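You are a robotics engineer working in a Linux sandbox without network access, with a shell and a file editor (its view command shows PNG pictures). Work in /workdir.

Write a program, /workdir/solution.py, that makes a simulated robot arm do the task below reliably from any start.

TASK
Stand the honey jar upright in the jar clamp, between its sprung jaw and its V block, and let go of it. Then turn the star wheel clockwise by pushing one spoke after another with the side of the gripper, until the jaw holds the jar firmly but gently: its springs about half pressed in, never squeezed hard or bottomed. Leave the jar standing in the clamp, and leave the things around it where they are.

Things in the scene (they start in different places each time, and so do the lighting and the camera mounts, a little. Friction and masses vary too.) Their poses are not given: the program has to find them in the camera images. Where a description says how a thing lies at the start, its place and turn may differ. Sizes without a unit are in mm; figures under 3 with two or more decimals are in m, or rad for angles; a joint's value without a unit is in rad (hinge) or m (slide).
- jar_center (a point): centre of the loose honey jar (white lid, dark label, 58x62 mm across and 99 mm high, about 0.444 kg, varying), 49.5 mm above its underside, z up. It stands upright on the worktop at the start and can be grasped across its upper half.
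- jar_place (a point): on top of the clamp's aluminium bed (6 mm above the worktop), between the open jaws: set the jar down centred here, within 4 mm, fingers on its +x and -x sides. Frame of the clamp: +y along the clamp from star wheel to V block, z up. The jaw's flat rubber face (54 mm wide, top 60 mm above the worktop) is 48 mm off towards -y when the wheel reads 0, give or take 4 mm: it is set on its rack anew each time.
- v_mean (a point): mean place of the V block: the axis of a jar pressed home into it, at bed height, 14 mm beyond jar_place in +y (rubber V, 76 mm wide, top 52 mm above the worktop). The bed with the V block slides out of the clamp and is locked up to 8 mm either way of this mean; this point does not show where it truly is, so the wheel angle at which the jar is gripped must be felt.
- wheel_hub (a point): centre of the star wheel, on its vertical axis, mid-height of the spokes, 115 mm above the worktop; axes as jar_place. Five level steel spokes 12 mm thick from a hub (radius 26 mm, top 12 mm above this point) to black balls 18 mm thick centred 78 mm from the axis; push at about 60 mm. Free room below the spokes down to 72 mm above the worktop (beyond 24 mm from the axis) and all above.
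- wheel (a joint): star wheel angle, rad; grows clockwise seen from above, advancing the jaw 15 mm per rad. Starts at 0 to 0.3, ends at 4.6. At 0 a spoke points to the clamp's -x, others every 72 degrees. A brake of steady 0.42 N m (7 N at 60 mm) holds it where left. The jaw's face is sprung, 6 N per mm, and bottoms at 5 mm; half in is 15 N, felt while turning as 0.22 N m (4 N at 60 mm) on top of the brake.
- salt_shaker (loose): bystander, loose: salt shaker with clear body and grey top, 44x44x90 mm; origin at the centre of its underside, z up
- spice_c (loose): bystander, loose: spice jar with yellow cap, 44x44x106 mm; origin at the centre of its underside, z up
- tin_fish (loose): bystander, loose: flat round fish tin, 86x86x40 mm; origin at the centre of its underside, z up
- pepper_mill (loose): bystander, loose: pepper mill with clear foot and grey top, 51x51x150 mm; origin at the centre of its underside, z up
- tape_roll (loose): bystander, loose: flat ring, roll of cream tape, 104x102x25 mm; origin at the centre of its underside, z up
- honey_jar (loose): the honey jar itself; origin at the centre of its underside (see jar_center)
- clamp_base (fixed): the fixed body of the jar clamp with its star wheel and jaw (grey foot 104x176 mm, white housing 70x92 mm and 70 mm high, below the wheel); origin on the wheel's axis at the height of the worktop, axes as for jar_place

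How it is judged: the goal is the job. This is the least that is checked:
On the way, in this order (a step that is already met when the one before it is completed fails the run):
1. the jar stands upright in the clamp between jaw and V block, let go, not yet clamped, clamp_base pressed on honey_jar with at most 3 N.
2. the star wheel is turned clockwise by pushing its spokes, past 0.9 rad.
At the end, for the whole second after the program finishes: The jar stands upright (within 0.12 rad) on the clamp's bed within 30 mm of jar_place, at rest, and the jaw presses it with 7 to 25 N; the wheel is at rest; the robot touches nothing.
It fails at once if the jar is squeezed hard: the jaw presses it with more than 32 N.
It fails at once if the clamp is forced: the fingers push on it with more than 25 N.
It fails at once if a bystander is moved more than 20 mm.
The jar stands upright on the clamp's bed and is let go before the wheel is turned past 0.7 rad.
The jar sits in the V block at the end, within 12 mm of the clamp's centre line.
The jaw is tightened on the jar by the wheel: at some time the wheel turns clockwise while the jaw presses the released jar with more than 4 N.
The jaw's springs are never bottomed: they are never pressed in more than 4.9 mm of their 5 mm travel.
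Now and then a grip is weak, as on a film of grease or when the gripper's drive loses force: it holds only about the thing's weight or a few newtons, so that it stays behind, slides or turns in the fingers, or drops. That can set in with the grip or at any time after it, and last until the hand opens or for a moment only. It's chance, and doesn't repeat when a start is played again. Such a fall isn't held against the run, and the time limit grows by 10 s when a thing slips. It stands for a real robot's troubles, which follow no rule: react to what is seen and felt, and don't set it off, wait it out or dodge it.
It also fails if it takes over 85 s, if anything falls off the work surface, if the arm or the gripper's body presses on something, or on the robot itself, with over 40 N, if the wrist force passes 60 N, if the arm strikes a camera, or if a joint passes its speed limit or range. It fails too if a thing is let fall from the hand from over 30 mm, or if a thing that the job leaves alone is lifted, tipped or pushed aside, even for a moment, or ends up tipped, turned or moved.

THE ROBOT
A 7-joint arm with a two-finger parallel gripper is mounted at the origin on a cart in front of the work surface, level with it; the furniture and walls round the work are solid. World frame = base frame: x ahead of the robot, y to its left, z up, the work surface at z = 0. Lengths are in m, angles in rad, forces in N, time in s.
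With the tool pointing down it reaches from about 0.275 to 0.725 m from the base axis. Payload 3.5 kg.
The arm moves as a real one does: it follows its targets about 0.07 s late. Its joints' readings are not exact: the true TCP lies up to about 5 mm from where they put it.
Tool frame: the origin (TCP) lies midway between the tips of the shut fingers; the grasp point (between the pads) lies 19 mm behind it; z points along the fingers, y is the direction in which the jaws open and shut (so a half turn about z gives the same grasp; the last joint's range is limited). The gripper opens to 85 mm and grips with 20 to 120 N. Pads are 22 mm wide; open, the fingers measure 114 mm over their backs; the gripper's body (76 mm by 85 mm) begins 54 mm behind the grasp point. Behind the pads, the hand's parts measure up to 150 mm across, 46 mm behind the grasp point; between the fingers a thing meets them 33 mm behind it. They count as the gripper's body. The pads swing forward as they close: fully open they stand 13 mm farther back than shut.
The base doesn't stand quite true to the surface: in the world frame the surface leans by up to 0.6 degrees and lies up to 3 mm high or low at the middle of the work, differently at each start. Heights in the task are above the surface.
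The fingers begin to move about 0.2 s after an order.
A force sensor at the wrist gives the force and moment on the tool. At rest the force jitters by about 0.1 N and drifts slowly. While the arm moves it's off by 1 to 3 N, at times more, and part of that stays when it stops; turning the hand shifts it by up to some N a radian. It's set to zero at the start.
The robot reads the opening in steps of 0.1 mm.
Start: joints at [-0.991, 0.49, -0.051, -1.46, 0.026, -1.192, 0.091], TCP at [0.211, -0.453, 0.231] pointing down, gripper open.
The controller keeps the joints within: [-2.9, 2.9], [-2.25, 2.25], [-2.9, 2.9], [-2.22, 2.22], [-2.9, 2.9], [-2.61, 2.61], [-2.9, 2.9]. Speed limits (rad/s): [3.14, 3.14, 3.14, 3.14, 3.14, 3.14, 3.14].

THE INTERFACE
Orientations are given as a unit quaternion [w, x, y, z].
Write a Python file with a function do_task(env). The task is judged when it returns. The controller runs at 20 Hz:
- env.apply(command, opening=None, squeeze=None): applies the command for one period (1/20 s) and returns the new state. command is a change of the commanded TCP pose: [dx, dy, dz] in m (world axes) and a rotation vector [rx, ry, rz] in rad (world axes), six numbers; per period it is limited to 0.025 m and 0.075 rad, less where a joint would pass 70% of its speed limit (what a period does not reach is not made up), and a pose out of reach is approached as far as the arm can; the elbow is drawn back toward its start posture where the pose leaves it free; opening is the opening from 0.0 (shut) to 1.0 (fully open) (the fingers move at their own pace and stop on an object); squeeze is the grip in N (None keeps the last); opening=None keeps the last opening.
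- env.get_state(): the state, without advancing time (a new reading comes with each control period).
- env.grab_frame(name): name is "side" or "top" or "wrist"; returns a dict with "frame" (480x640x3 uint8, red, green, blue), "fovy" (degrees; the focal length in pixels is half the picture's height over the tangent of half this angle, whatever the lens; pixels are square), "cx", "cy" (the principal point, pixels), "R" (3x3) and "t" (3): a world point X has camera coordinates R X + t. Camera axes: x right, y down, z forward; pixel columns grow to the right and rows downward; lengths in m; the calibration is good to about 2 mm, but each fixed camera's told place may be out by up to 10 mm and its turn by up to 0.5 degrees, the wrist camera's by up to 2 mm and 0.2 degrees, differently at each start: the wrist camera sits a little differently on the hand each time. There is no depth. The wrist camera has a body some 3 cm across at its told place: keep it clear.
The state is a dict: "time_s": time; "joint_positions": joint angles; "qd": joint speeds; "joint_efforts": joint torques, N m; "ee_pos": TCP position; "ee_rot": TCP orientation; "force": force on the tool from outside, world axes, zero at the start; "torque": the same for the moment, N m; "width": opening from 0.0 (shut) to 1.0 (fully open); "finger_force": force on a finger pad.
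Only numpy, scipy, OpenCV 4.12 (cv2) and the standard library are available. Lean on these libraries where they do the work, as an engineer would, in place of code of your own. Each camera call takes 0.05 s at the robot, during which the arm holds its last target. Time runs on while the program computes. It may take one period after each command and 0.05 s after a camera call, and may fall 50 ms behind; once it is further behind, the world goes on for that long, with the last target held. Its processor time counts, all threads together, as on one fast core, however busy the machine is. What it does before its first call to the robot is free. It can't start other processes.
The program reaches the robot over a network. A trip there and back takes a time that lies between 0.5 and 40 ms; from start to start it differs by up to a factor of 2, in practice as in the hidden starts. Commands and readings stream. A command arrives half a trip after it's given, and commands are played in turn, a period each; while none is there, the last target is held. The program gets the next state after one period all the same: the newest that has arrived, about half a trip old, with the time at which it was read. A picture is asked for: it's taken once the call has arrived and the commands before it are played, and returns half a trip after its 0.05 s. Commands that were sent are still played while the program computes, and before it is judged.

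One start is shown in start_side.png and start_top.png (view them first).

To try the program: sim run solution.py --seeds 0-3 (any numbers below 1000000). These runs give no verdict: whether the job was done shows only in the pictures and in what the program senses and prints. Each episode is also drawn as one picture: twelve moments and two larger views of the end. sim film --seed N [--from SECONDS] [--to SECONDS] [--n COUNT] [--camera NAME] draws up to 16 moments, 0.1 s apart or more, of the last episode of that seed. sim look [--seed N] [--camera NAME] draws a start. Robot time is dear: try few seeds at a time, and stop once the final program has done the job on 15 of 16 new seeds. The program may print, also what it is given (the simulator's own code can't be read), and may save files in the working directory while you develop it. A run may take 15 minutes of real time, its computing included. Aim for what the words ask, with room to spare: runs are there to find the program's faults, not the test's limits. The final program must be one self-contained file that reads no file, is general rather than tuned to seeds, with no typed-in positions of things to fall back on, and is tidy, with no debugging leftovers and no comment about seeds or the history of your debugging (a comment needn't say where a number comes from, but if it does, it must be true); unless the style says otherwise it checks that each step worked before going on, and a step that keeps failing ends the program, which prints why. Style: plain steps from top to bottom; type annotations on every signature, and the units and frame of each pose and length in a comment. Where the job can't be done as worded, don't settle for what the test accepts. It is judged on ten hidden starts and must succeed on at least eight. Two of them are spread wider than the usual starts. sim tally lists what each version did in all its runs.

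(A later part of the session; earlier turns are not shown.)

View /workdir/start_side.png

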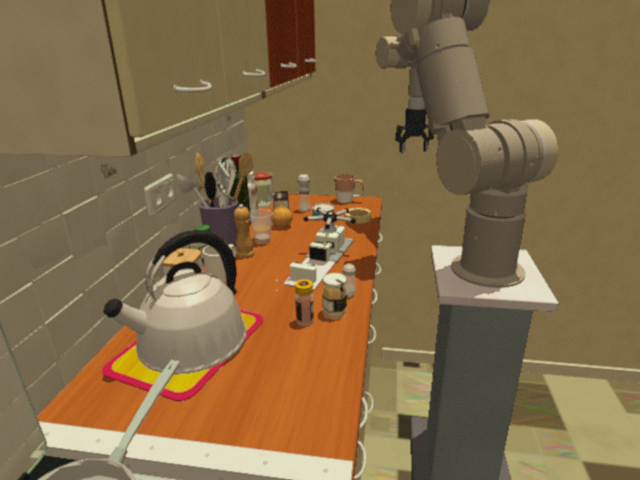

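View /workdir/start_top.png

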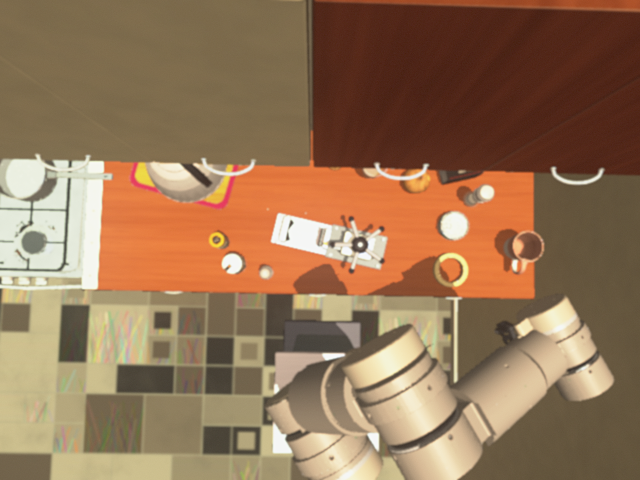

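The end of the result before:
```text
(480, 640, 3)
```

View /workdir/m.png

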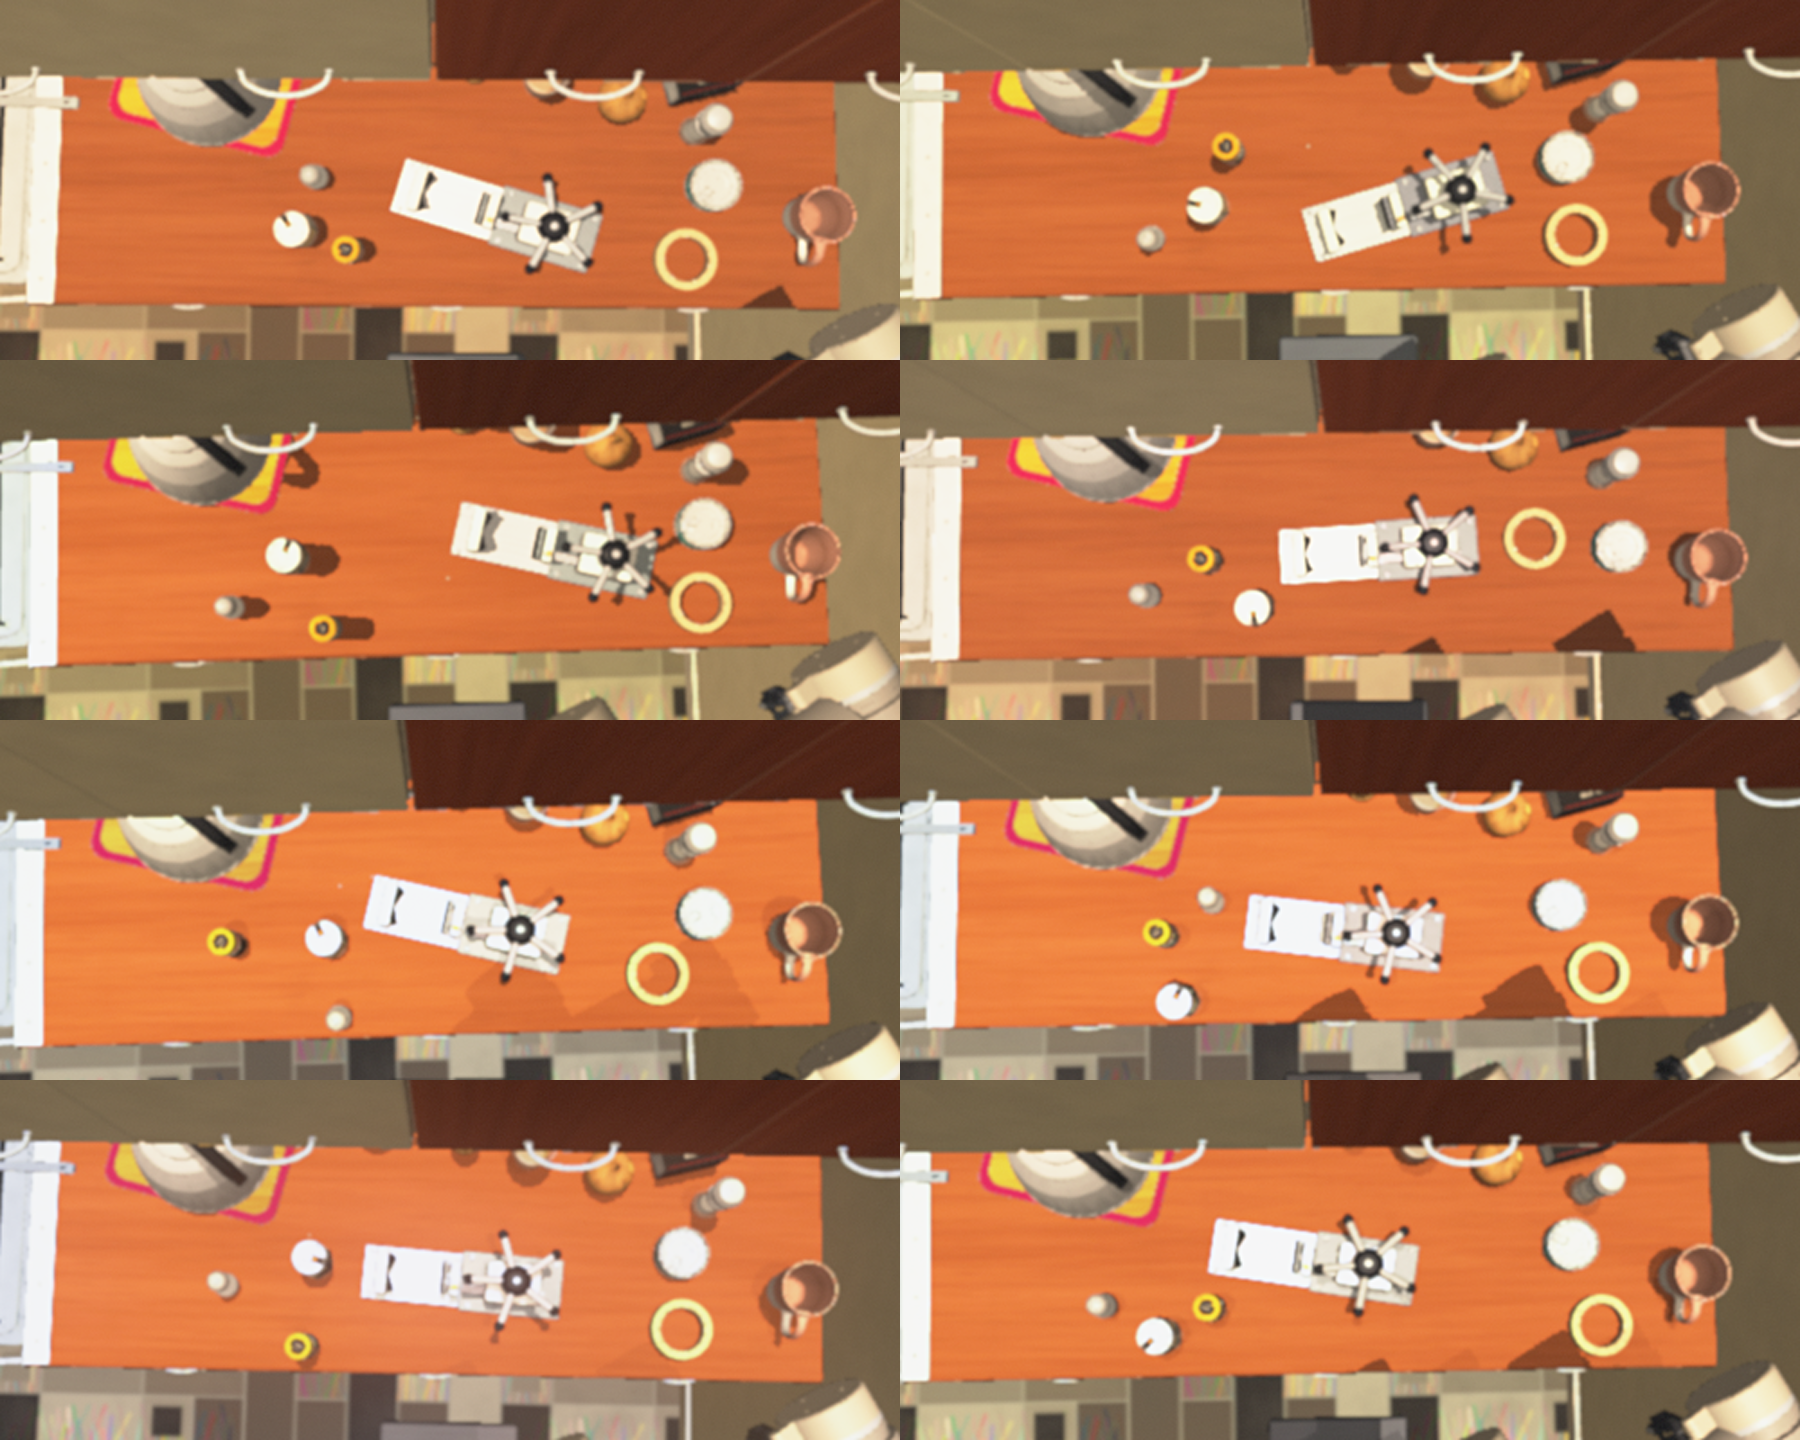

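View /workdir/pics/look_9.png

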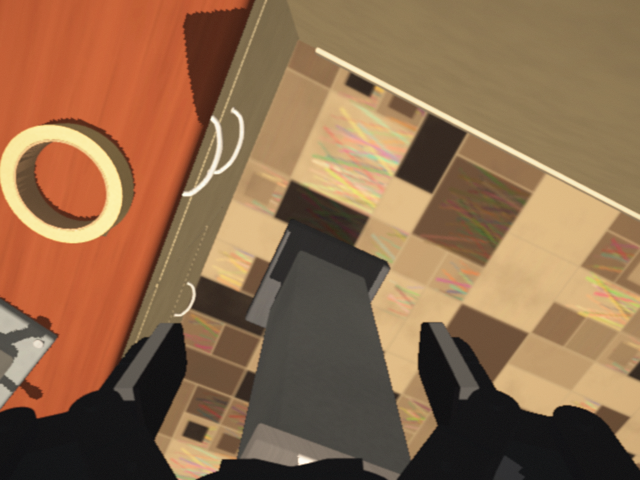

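```bash
cd /workdir; mkdir -p d; cat > p0.py <<'E'
import numpy as np, pickle, os
from scipy.spatial.transform import Rotation as Ro
def do_task(env):
    np.set_printoptions(precision=4,suppress=True)
    s=env.get_state(); print(s)
    Rt=Ro.from_quat(s['ee_rot'],scalar_first=True).as_matrix(); print(Rt)
    for n in ['top','side','wrist']:
        f=env.grab_frame(n); R=np.array(f['R']);t=np.array(f['t'])
        print(n,f['fovy'],f['cx'],f['cy'],R,-R.T@t, f.keys())
    print('cam in tool',Rt.T@(-R.T@t-s['ee_pos']),Rt.T@R.T)
    print(os.getcwd())
E
sim run p0.py --seeds 0
```

```text
seed 0: ran (1.46 s)
  peaks (forces smoothed over 0.04 s; joint_speed as a share of its limit): {'wrist_N': 0.17, 'joint_speed': 0.0}
  printed:
    {'time_s': 0.0, 'joint_positions': array([-0.9905,  0.4977, -0.0489, -1.4603,  0.0267, -1.1923,  0.0911]), 'qd': array([-0.0006,  0.0006, -0.0002, -0.0008,  0.0014,  0.003 ,  0.0005]), 'joint_efforts': array([ -0.2913, -64.126 ,  -7.3964,  27.425 ,  -1.9859,  -0.0795,
             0.0111]), 'ee_pos': array([ 0.2113, -0.4522,  0.2271]), 'ee_rot': array([-0.0025,  0.8433, -0.5374, -0.0033]), 'force': array([0., 0., 0.]), 'torque': array([-0.0027, -0.0017, -0.004 ]), 'finger_force': 0.0, 'width': 0.9997072599531617}
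    [[ 0.4224 -0.9064 -0.0028]
     [-0.9064 -0.4224  0.0077]
     [-0.0082 -0.0007 -1.    ]]
    top 52.891989133663536 322.85431334962414 240.19805093381015 [[-0.0002 -1.     -0.0044]
     [-0.9974  0.0005 -0.0726]
     [ 0.0726  0.0043 -0.9973]] [0.4094 0.0458 1.5024] dict_keys(['frame', 'fovy', 'cx', 'cy', 'R', 't'])
    side 56.778204600456704 319.6478618226185 234.3079112428719 [[-0.9822 -0.1873 -0.0113]
     [-0.0648  0.3952 -0.9163]
     [ 0.1761 -0.8993 -0.4003]] [0.2568 1.2228 0.6247] dict_keys(['frame', 'fovy', 'cx', 'cy', 'R', 't'])
    wrist 60.78367100169896 318.08300519599436 237.45473559504802 [[-0.906  -0.4233 -0.0005]
     [-0.3991  0.8537  0.3346]
     [-0.1412  0.3033 -0.9424]] [ 0.2408 -0.5327  0.3705] dict_keys(['frame', 'fovy', 'cx', 'cy', 'R', 't'])
    cam in tool [ 0.0842  0.0072 -0.144 ] [[ 0.001  -0.9451 -0.3269]
     [ 1.      0.0009  0.0005]
     [-0.0002 -0.3269  0.9451]]
    /workdir
1 run
```

```bash
cd /workdir; cat > p1.py <<'E'
import numpy as np, pickle, os, cv2
from scipy.spatial.transform import Rotation as Ro
def down(yaw):
    c,s=np.cos(yaw),np.sin(yaw); return Ro.from_matrix([[c,s,0],[s,-c,0],[0,0,-1]])
def do_task(env):
    s=env.get_state(); P=[np.array(s['ee_pos']),Ro.from_quat(s['ee_rot'],scalar_first=True)]
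    log=[];fr=[]
    def step(p,R,o=None,tag=''):
        s=env.apply(np.r_[p-P[0],(R*P[1].inv()).as_rotvec()],o); P[0]=p;P[1]=R; log.append(dict(s,cmd=p,tag=tag)); return s
    def move(p,yaw,v=0.25,tag='',lin=False):
        p=np.array(p,float);p0,R0=P; rv=(down(yaw)*R0.inv()).as_rotvec()
        n=int(max(np.linalg.norm(p-p0)/v,np.linalg.norm(rv)/0.7,0.4)*20)
        for i in range(1,n+1):
            u=i/n
            if not lin:u=u*u*(3-2*u)
            step(p0+u*(p-p0),Ro.from_rotvec(rv*u)*R0,tag=tag)
        for i in range(10): step(*P,tag='rest')
    def shot(n='wrist'):
        f=env.grab_frame(n); f['state']=env.get_state(); fr.append(f)
    shot('top');shot('side')
    h=-np.pi/2
    for p,y in [((.42,-.15,.23),h),((.45,-.03,.22),h),((.45,.15,.22),h),((.45,.29,.2),h),((.51,.03,.14),h-.33),((.51,0.02,.09),h-.33),((.50,0.0,.15),h-.33),((.466,-.11,.16),h-.33)]:
        move(p,y);shot()
    step(*P,0.0)
    move((.40,-.15,.16),h-.33); shot()
    move((.40,-.09,.16),h-.33,v=.03,tag='a',lin=True)
    move((.40,-.15,.16),h-.33,v=.03,tag='a',lin=True)
    move((.40,-.12,.16),h-.33,v=.01,tag='a',lin=True)
    move((.40,-.11,.16),h-.33,v=.004,tag='a',lin=True)
    move((.40,-.11,.16),h+.6,tag='a',lin=True)
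    move((.40,-.11,.16),h-.33,tag='a',lin=True)
    pickle.dump((log,fr),open('d/p1.pkl','wb'))
E
sim run p1.py --seeds 0; python3 -c "
import pickle,cv2,numpy as np
log,fr=pickle.load(open('d/p1.pkl','rb'))
I=[f['frame'][...,::-1] for f in fr[2:]]
cv2.imwrite('m.png',np.vstack([np.hstack(I[i:i+3]) for i in (0,3,6)]))
"; python3 -c "import matplotlib"
```

View /workdir/m.png

```text
seed 0: ran (27.32 s)
  peaks (forces smoothed over 0.04 s; joint_speed as a share of its limit): {'wrist_N': 3.12, 'joint_speed': 0.43}
seed 0 drawn, picture: /workdir/pics/film_2_0.png
1 run
Traceback (most recent call last):
  File "<string>", line 1, in <module>
    import matplotlib
ModuleNotFoundError: No module named 'matplotlib'
```

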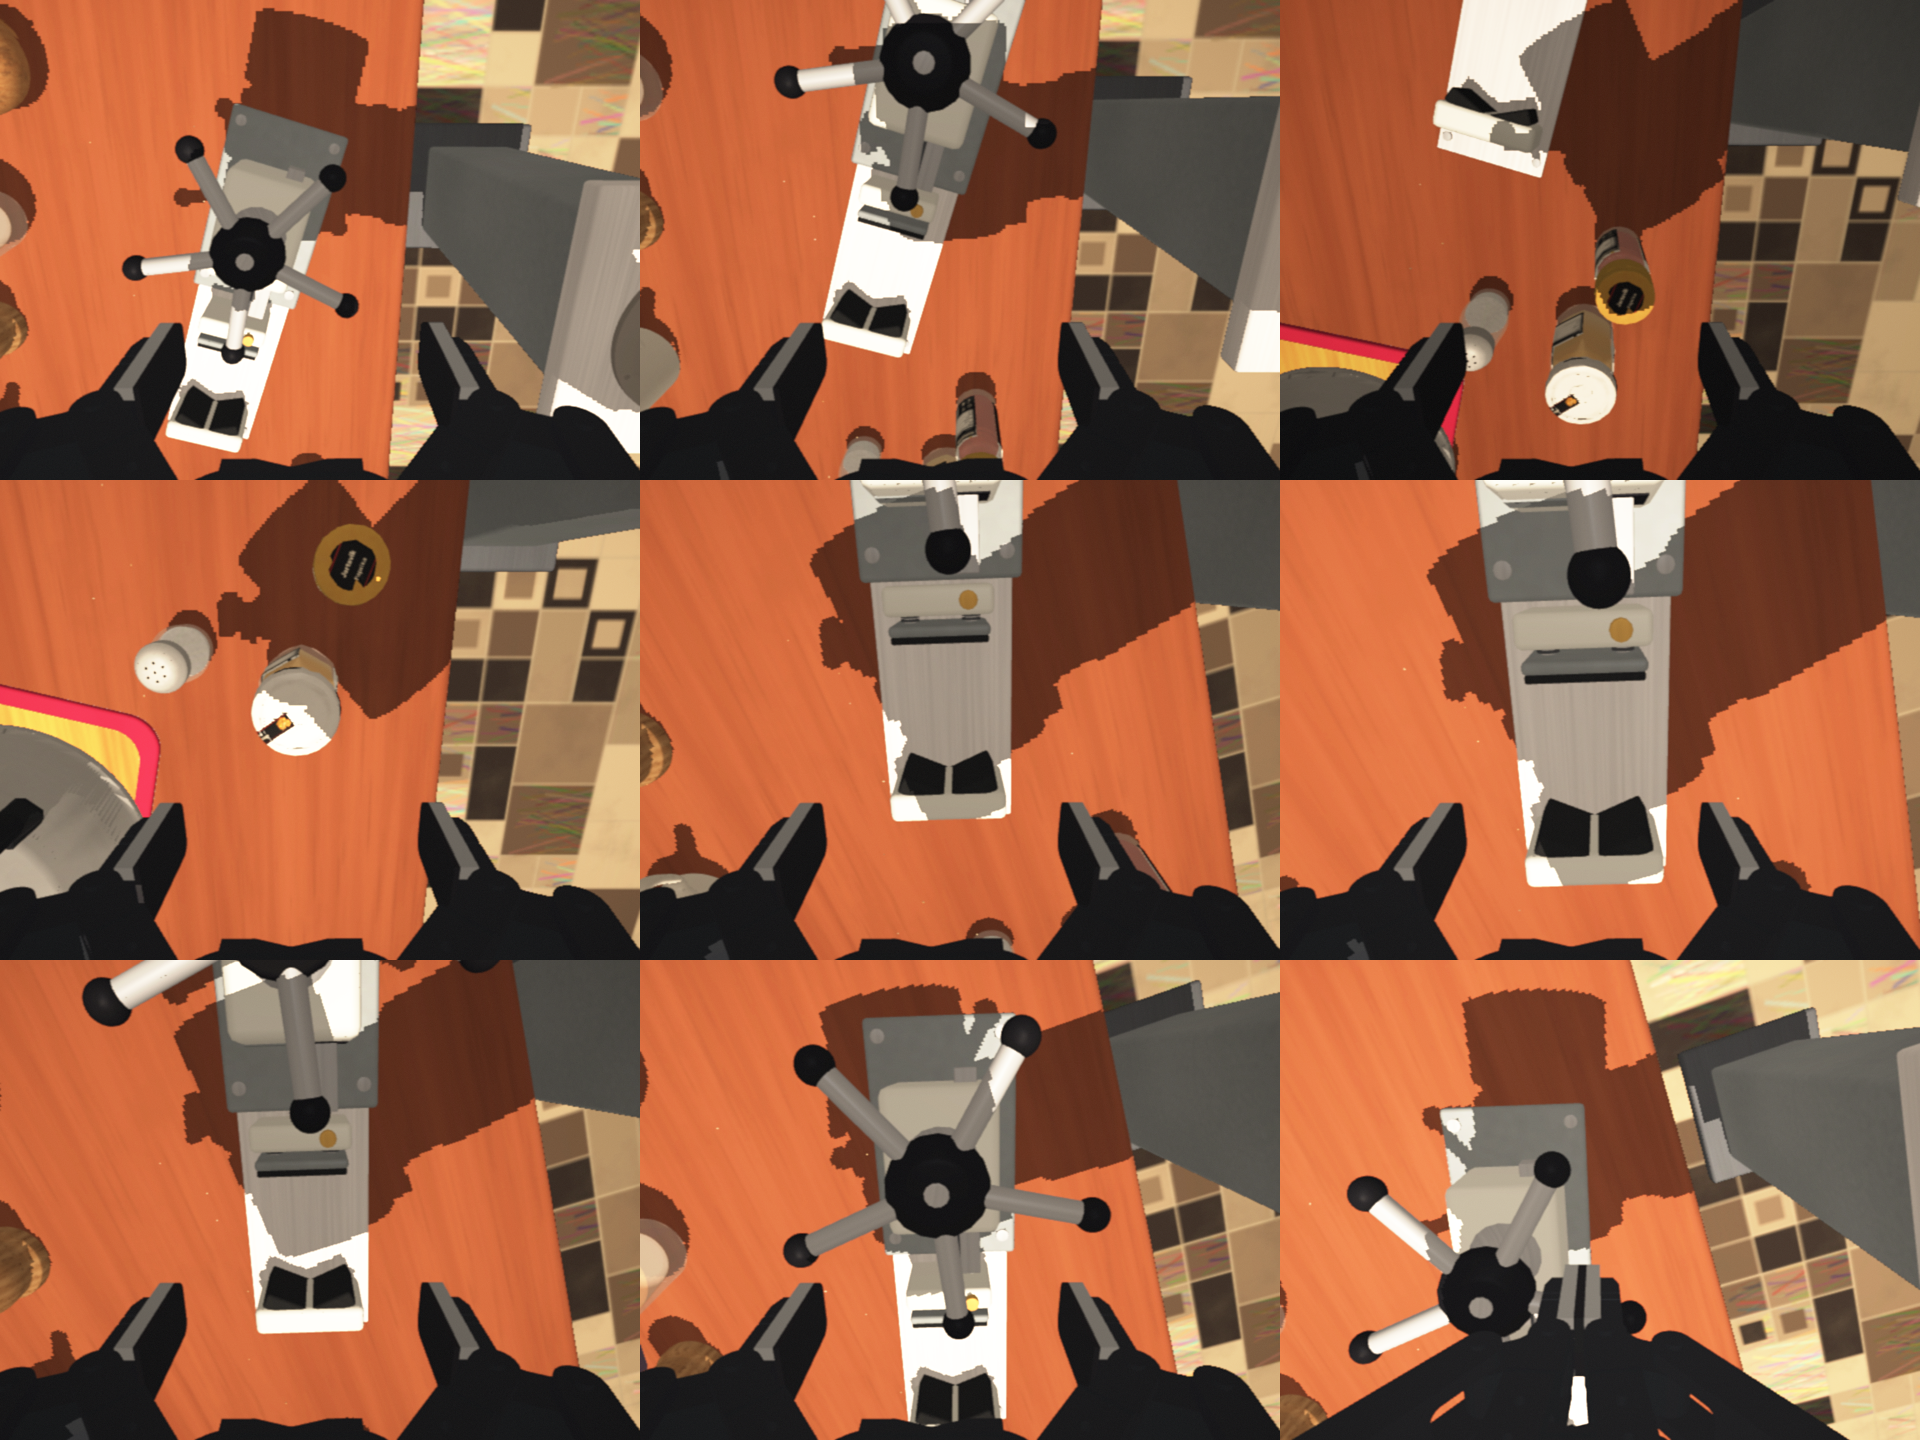

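```bash
cd /workdir; cat > util.py <<'E'
import numpy as np, cv2
def plot(panels,fn,W=1600,H=260):
    out=[]
    cols=[(0,0,220),(0,160,0),(220,0,0),(0,0,0),(200,0,200),(0,160,200),(160,160,0)]
    for name,x,Y in panels:
        x=np.array(x,float);Y=np.array(Y,float).reshape(len(x),-1);im=np.full((H,W,3),255,np.uint8)
        lo,hi=np.nanmin(Y),np.nanmax(Y);hi+=1e-9
        fx=lambda v:60+(v-x.min())/(np.ptp(x)+1e-12)*(W-80);fy=lambda v:H-20-(v-lo)/(hi-lo)*(H-35)
        def ticks(a,b,n):
            r=(b-a)/n;m=10**np.floor(np.log10(r));st=m*min([1,2,5,10],key=lambda k:abs(k*m-r));return np.arange(np.ceil(a/st)*st,b,st)
        for v in ticks(lo,hi,7): cv2.line(im,(60,int(fy(v))),(W,int(fy(v))),(220,)*3);cv2.putText(im,'%.3g'%round(v,8),(2,int(fy(v))),0,.4,(0,0,0))
        for v in ticks(x.min(),x.max(),25): cv2.line(im,(int(fx(v)),0),(int(fx(v)),H-15),(220,)*3);cv2.putText(im,'%.4g'%round(v,8),(int(fx(v))-8,H-3),0,.4,(0,0,0))
        for k in range(Y.shape[1]): cv2.polylines(im,[np.c_[fx(x),fy(Y[:,k])].astype(np.int32)],False,cols[k%7],1,cv2.LINE_AA)
        cv2.putText(im,name,(70,14),0,.5,(0,0,0));out.append(im)
    cv2.imwrite(fn,np.vstack(out))
E
python3 -c "
import pickle,cv2,numpy as np
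from util import *
log,fr=pickle.load(open('d/p1.pkl','rb'))
g=lambda k:np.array([l[k] for l in log]);t=g('time_s')
plot([('F',t,g('force')),('T',t,g('torque')),('qd',t,g('qd')),('q',t,g('joint_positions')),('err',t,np.clip(g('ee_pos')-g('cmd'),-.004,.004))],'m.png')
I=[cv2.resize(fr[i]['frame'][:420,160:480,::-1],None,fx=2,fy=2,interpolation=cv2.INTER_CUBIC) for i in (7,5,4)]
cv2.imwrite('m2.png',np.hstack(I))
"
```

View /workdir/m.png

View /workdir/m2.png

View /workdir/pics/film_2_0.png

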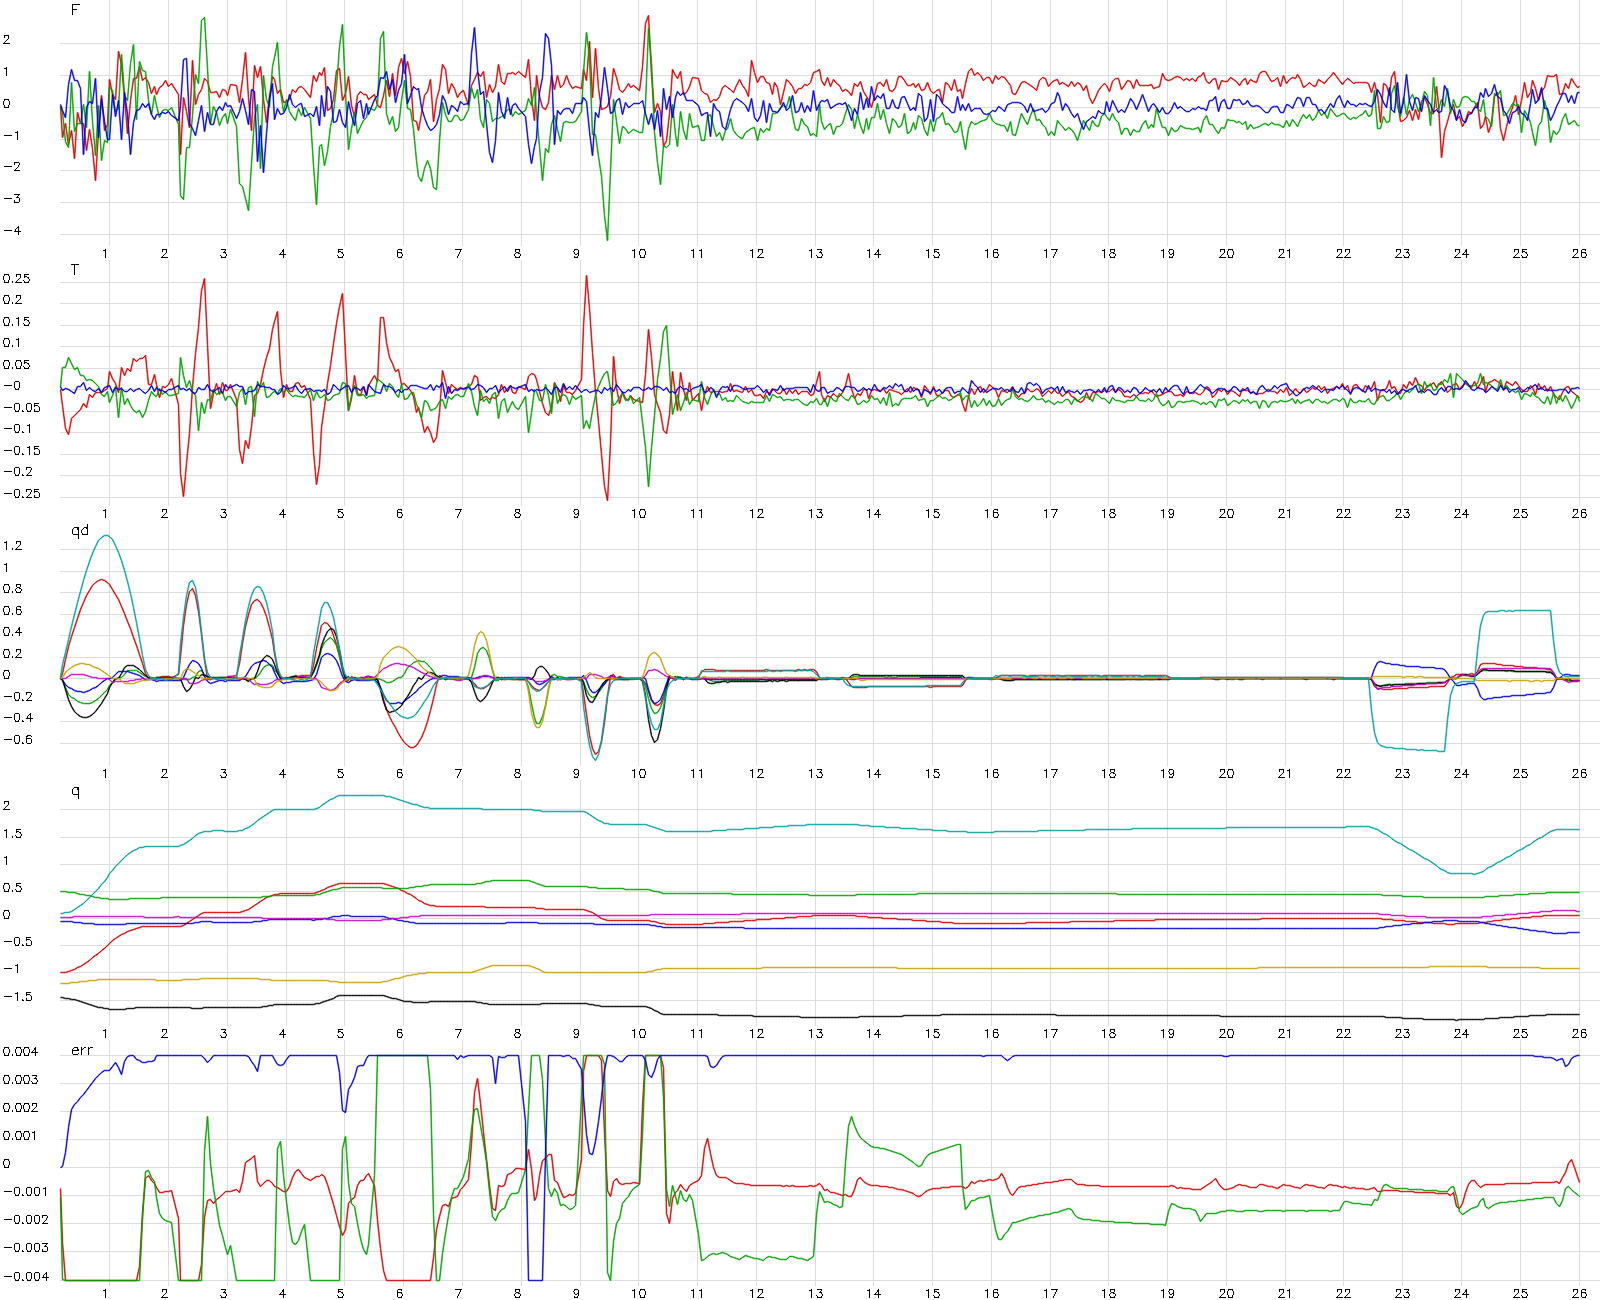

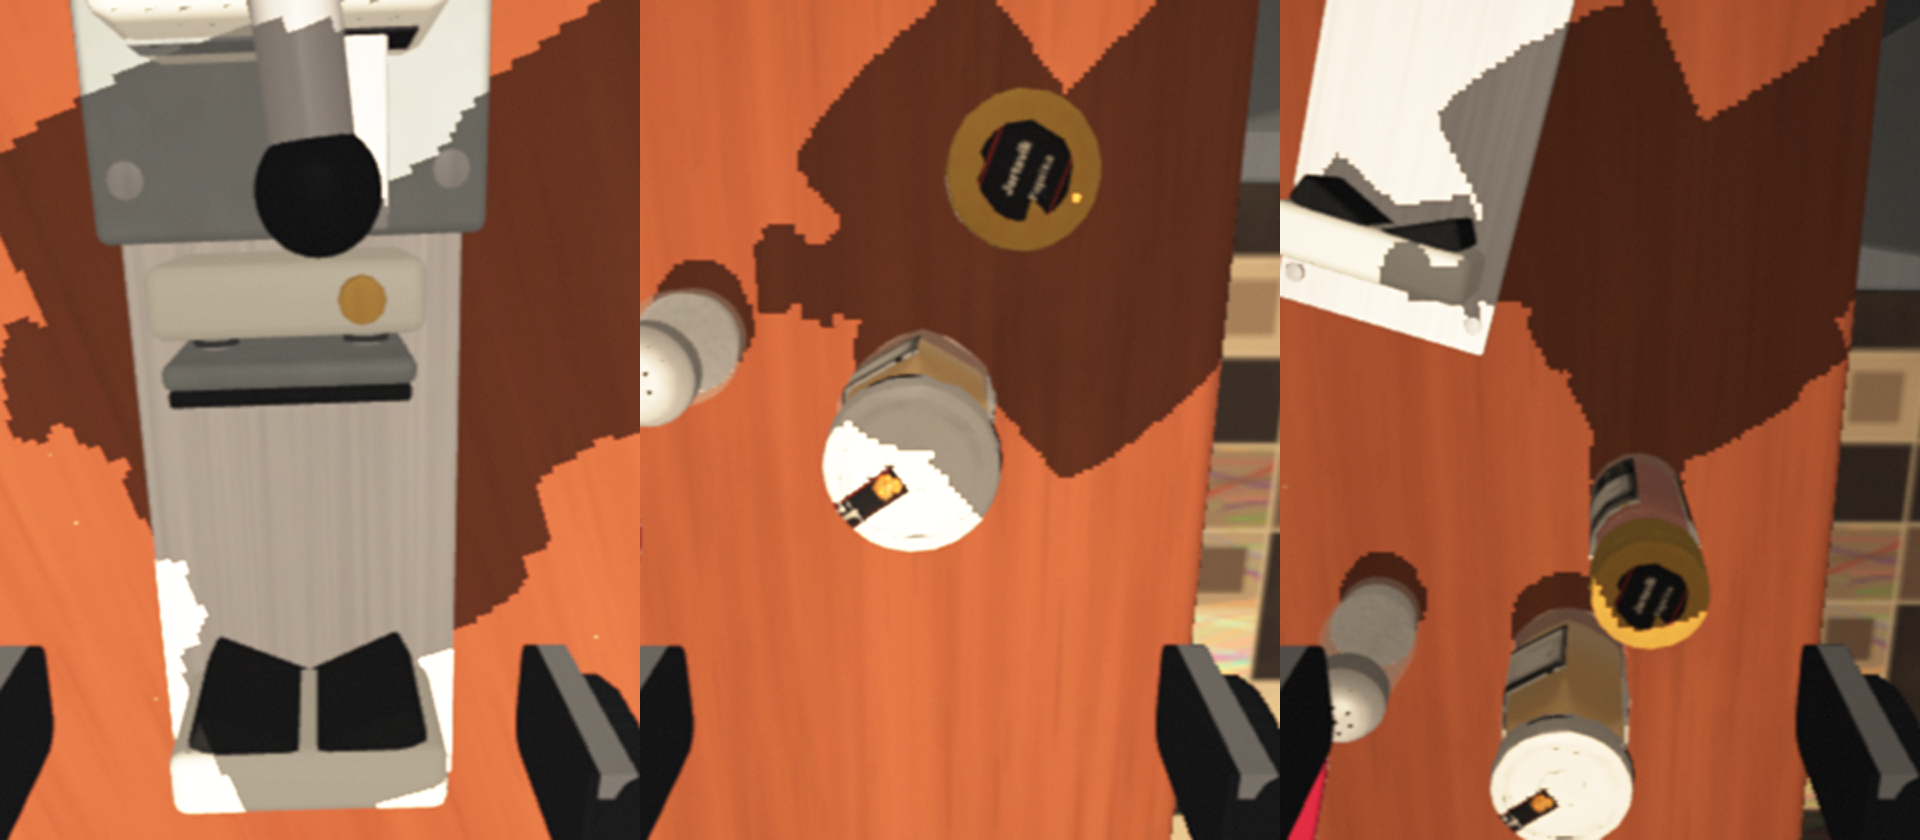

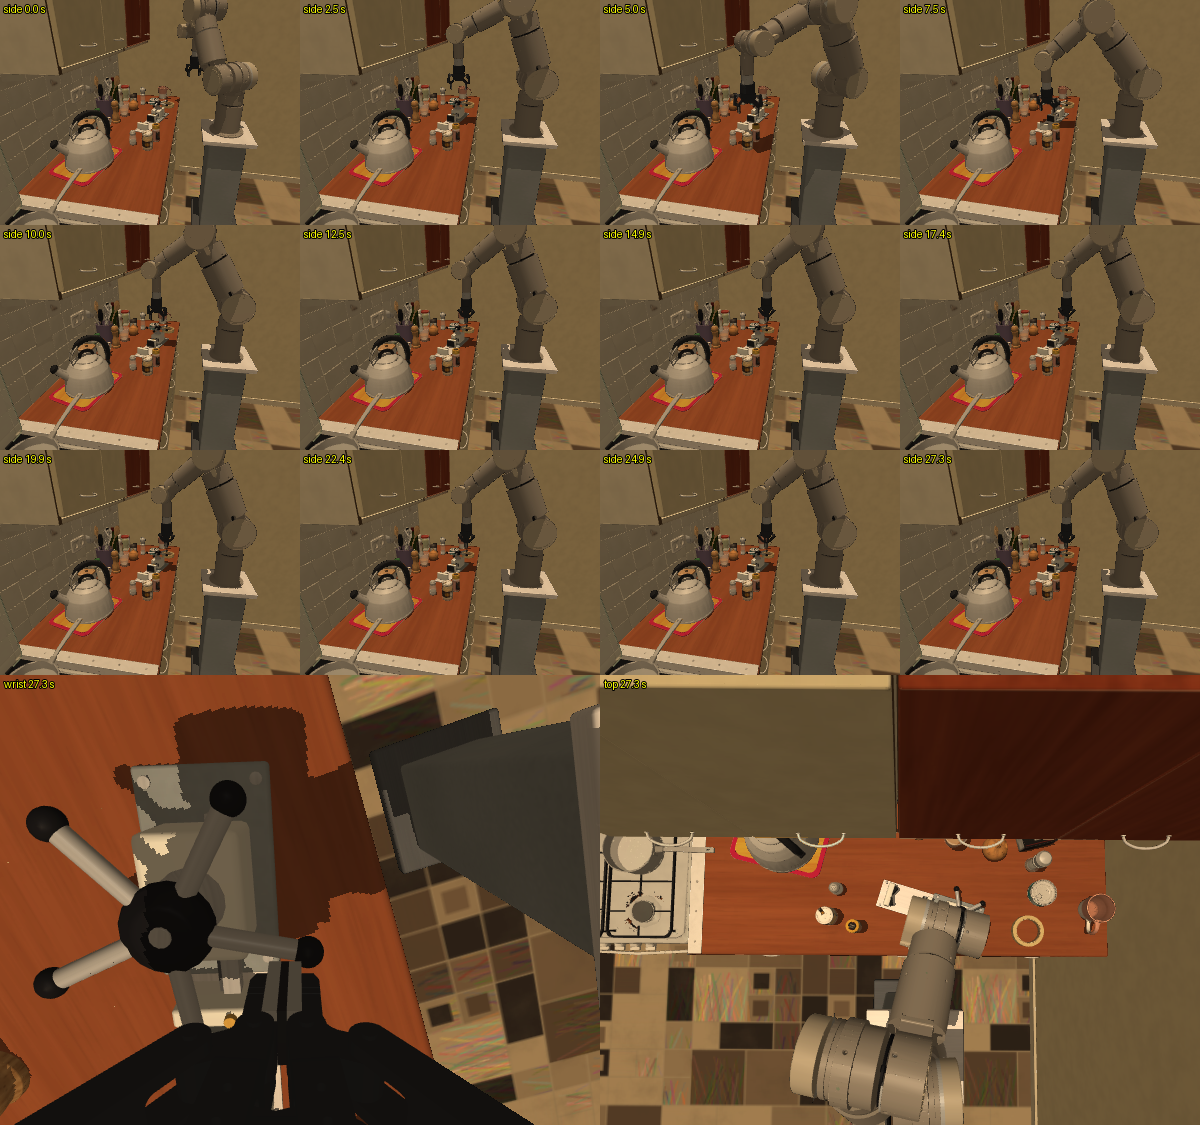

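```bash
cd /workdir; cat > a1.py <<'E'
import pickle,cv2,numpy as np
np.set_printoptions(precision=4,suppress=True,linewidth=150)
log,fr=pickle.load(open('d/p1.pkl','rb'))
def K(f): return 240/np.tan(np.radians(f['fovy'])/2)
def ray(f,uv):
    R=np.array(f['R']);return -R.T@f['t'],R.T@np.array([(uv[0]-f['cx'])/K(f),(uv[1]-f['cy'])/K(f),1])
def bp(f,uv,z):
    c,d=ray(f,uv);return c+d*(z-c[2])/d[2]
def proj(f,X):
    x=X@np.array(f['R']).T+f['t'];return x[...,:2]/x[...,2:]*K(f)+[f['cx'],f['cy']]
def tri(obs):
    A=0;b=0
    for f,uv in obs:
        c,d=ray(f,uv);d/=np.linalg.norm(d);M=np.eye(3)-np.outer(d,d);A=A+M;b=b+M@c
    X=np.linalg.solve(A,b);return X,[np.round(proj(f,X)-uv,1) for f,uv in obs]
def ortho(f,o,yaw,z,xr,yr,res):
    x,y=np.meshgrid(np.arange(*xr,res),np.arange(*yr,res));c,s=np.cos(yaw),np.sin(yaw)
    uv=proj(f,np.dstack([o[0]+c*x-s*y,o[1]+s*x+c*y,0*x+z])).astype(np.float32)
    return cv2.remap(f['frame'],uv[...,0],uv[...,1],cv2.INTER_LINEAR)
if __name__=='__main__':
  B={}
  for i,f in enumerate(fr):
    if i<2: continue
    m=(f['frame'].max(2)<55).astype(np.uint8)
    for c in cv2.findContours(m,cv2.RETR_EXTERNAL,cv2.CHAIN_APPROX_NONE)[0]:
        (u,v),r=cv2.minEnclosingCircle(c);a=cv2.contourArea(c)
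        if r>8 and a/np.pi/r/r>.7:
            X=bp(f,(u,v),.115);d=(np.array(f['R'])@X+f['t'])[2]
            print(i,round(u,1),round(v,1),X,round(r*d/K(f),4));k=[k for k in B if np.linalg.norm(np.array(k)-X)<.01];B.setdefault(k[0] if k else tuple(X),[]).append((f,(u,v)))
  for k,o in B.items():
    if len(o)>1: print(*tri(o))
  from scipy.spatial.transform import Rotation as Ro
  for f in fr[2:]:
    s=f['state'];Rt=Ro.from_quat(s['ee_rot'],scalar_first=True).as_matrix();print(Rt.T@(ray(f,(0,0))[0]-s['ee_pos']),Rt[:,2])
  for i,(u,v) in [(7,(320,95)),(7,(300,197)),(7,(290,350)),(7,(450,150)),(7,(250,90)),(7,(300,180)),(7,(100,200)),(5,(320,220)),(5,(310,180)),(4,(380,150)),(0,(387,250)),(0,(384,229)),(0,(241,260)),(0,(300,280))]:print(i,u,v,fr[i]['frame'][v,u])
  cv2.imwrite('m.png',cv2.resize(fr[0]['frame'][170:310,210:520,::-1],None,fx=5,fy=5,interpolation=cv2.INTER_NEAREST))
E
python3 a1.py
```

View /workdir/m.png

```text
2 346.0 305.2 [ 0.3918 -0.0948  0.115 ] 0.0083
2 247.2 254.0 [ 0.4608 -0.1342  0.115 ] 0.0259
2 332.3 177.7 [ 0.4026 -0.1871  0.115 ] 0.0089
2 189.5 148.5 [ 0.4933 -0.2058  0.115 ] 0.0087
3 263.8 197.0 [ 0.4762 -0.0575  0.115 ] 0.0087
3 400.8 133.2 [ 0.3918 -0.0966  0.115 ] 0.0094
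3 284.6 62.4 [ 0.4607 -0.1361  0.115 ] 0.0279
4 345.0 298.0 [0.4239 0.1945 0.115 ] 0.0124
6 308.1 69.9 [ 0.4758 -0.0583  0.115 ] 0.0095
7 319.0 95.0 [ 0.4756 -0.0582  0.115 ] 0.0094
8 309.3 152.2 [ 0.4761 -0.058   0.115 ] 0.009
9 160.7 290.0 [ 0.54   -0.1244  0.115 ] 0.0088
9 452.4 254.4 [ 0.3913 -0.0947  0.115 ] 0.0087
9 296.8 226.2 [ 0.4609 -0.1342  0.115 ] 0.0261
9 173.7 104.4 [ 0.494 -0.206  0.115] 0.0093
9 381.6 75.8 [ 0.4021 -0.1874  0.115 ] 0.0092
10 87.0 232.5 [ 0.4947 -0.2053  0.115 ] 0.0096
10 271.9 209.2 [ 0.4034 -0.1867  0.115 ] 0.0088
[ 0.3923 -0.0968  0.119 ] [array([-0.3,  0.1]), array([0.5, 0.1]), array([-0.3, -0.3])]
[ 0.4602 -0.1357  0.1193] [array([-0.4,  0.3]), array([0.3, 0.2]), array([-0.1, -0.6])]
[ 0.4027 -0.1875  0.1185] [array([0. , 0.4]), array([-0.3, -0.3]), array([ 0.1, -0.2])]
[ 0.4928 -0.2058  0.1178] [array([-0.5,  0.4]), array([ 0.5, -0.4]), array([-0.1, -0.4])]
[ 0.4758 -0.0582  0.1178] [array([-0., -0.]), array([-0. , -0.2]), array([-0.6,  0.3]), array([0.4, 0.1])]
[ 0.0842  0.0071 -0.1439] [-0.001  -0.0095 -1.    ]
[ 0.0845  0.0071 -0.144 ] [-0.0009 -0.0089 -1.    ]
[ 0.0844  0.0071 -0.144 ] [-0.0003 -0.0086 -1.    ]
[ 0.0846  0.0071 -0.1438] [-0.0001 -0.0087 -1.    ]
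[ 0.0844  0.0071 -0.1441] [-0.0037 -0.0071 -1.    ]
[ 0.0841  0.0069 -0.1441] [-0.0026 -0.0068 -1.    ]
[ 0.0843  0.0071 -0.1439] [-0.0037 -0.0076 -1.    ]
[ 0.0843  0.0071 -0.144 ] [-0.0035 -0.0074 -1.    ]
[ 0.0842  0.0071 -0.144 ] [-0.0032 -0.0073 -1.    ]
7 320 95 [24 24 26]
7 300 197 [28 27 26]
7 290 350 [27 26 24]
7 450 150 [103  52  32]
7 250 90 [107 104  95]
7 300 180 [97 94 87]
7 100 200 [231 121  72]
5 320 220 [168 151 130]
5 310 180 [152 115  71]
4 380 150 [75 38 24]
0 387 250 [50 46 47]
0 384 229 [75 73 68]
0 241 260 [247 246 237]
0 300 280 [215 110  61]
```

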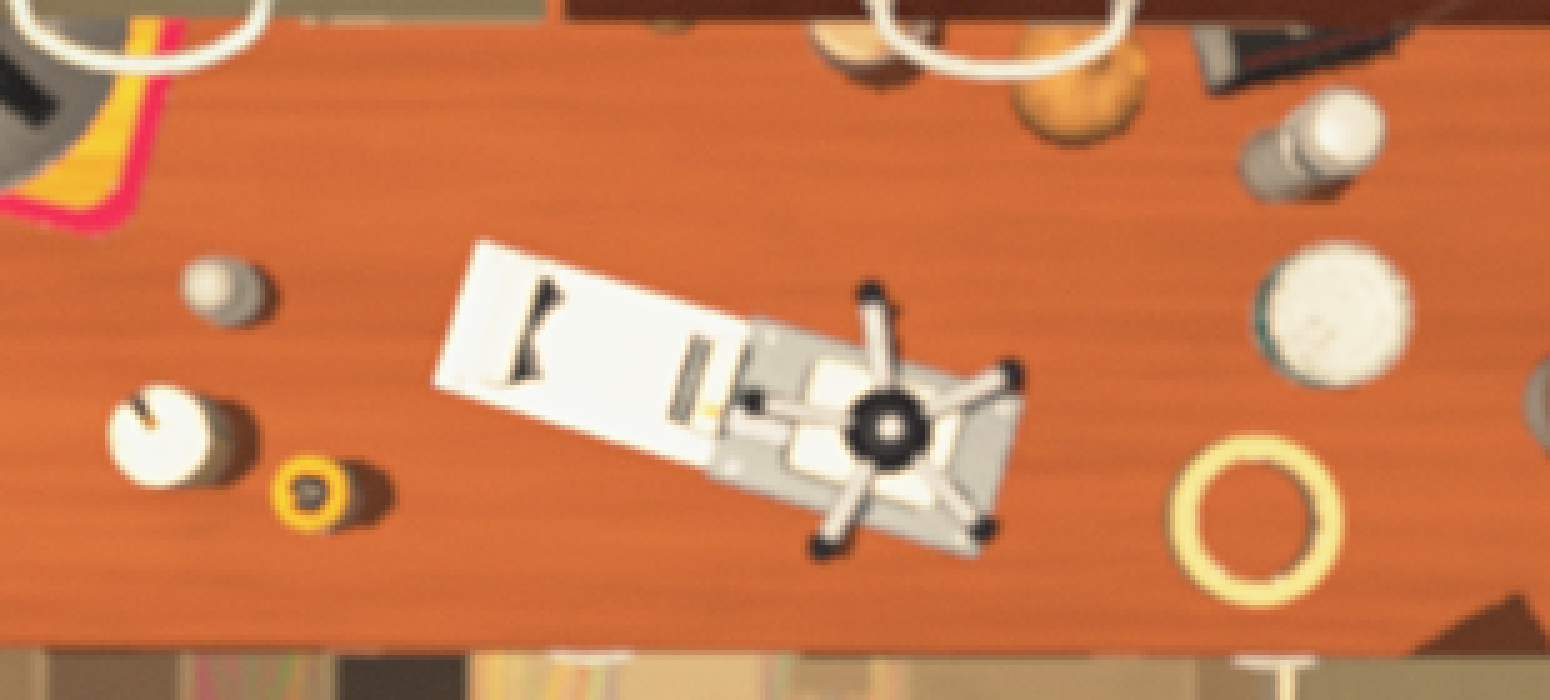

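```bash
cd /workdir; cat > a2.py <<'E'
from a1 import *
hub=np.array([.4602,-.1345]);yaw=-.30
def loc(X):
    c,s=np.cos(yaw),np.sin(yaw);d=X[:2]-hub;return np.array([c*d[0]+s*d[1],-s*d[0]+c*d[1],X[2]-.003])*1000
I=[]
for i in (2,3,8,6,7,4):
    o=ortho(fr[i],hub,yaw,.055,(-.06,.06),(.08,.28),.0004).copy()
    for y in range(80,280,10): cv2.line(o,(0,int((y-80)*2.5)),(12,int((y-80)*2.5)),(0,255,0));cv2.putText(o,str(y),(12,int((y-80)*2.5)+4),0,.35,(0,255,0))
    cv2.line(o,(150,0),(150,500),(0,255,0))
    I.append(o)
J=[]
for i in (2,3,8,6,7,4):
    o=ortho(fr[i],hub,yaw,.063,(-.06,.06),(.08,.28),.0004).copy();cv2.line(o,(150,0),(150,500),(0,255,0));J.append(o)
cv2.imwrite('m.png',np.vstack([np.hstack(I),np.hstack(J)])[...,::-1])
for i in (3,8,6,7,4):
    f=fr[i];m=(cv2.resize(f['frame'],None,fx=4,fy=4).max(2)<60).astype(np.uint8)
    for c in cv2.findContours(m,cv2.RETR_EXTERNAL,cv2.CHAIN_APPROX_NONE)[0]:
        if cv2.contourArea(c)<2000:continue
        p=(cv2.approxPolyDP(c,8,True)[:,0]+.5)/4-.5
        L=np.array([loc(bp(f,q,.055)) for q in p])
        if np.abs(L[:,0]).max()<50 and L[:,1].min()>95:
            if L[:,1].max()<150:L=np.array([loc(bp(f,q,.063)) for q in p])
            print(i,np.round(L[:,:2],1).tolist())
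E
python3 a2.py
```

View /workdir/m.png

```text
3 [[-28.4, 185.2], [-6.4, 194.4], [-4.4, 216.8], [-32.1, 214.9], [-31.4, 192.3]]
3 [[21.1, 185.3], [29.9, 215.2], [1.9, 216.7], [-1.2, 194.5]]
3 [[24.8, 118.2], [-23.6, 120.2], [-26.8, 117.7]]
8 [[21.3, 185.8], [30.1, 215.6], [23.0, 217.8], [2.6, 217.4], [0.0, 195.1]]
8 [[-26.0, 185.5], [-4.7, 195.0], [-4.3, 217.4], [-25.5, 217.5], [-31.9, 215.1], [-29.4, 192.9]]
8 [[-26.5, 117.8], [25.5, 117.5], [26.0, 120.2], [-24.5, 120.7]]
6 [[21.4, 190.1], [30.4, 215.8], [20.7, 218.4], [2.2, 217.7], [0.2, 199.1]]
6 [[-25.6, 189.6], [-4.5, 199.4], [-4.0, 217.9], [-25.2, 218.3], [-32.0, 215.7], [-29.1, 196.7]]
6 [[-26.5, 118.7], [-25.6, 117.3], [25.3, 117.6], [26.1, 119.2], [25.0, 121.1], [-26.0, 120.7]]
7 [[20.1, 183.8], [23.7, 190.7], [30.1, 215.4], [23.1, 218.5], [2.0, 217.7], [-0.2, 193.0]]
7 [[-24.6, 183.7], [-4.3, 192.7], [-4.4, 217.8], [-25.2, 218.1], [-32.1, 215.5], [-27.9, 190.0]]
7 [[-26.7, 118.1], [24.1, 117.5], [25.9, 119.6], [23.7, 121.1], [-25.8, 120.8]]
4 [[-37.5, 212.4], [-32.3, 205.2], [-5.0, 217.8], [-30.5, 217.8]]
4 [[30.3, 216.5], [25.9, 218.4], [4.9, 218.5], [-5.9, 214.4], [14.7, 205.3], [26.3, 208.3]]
```

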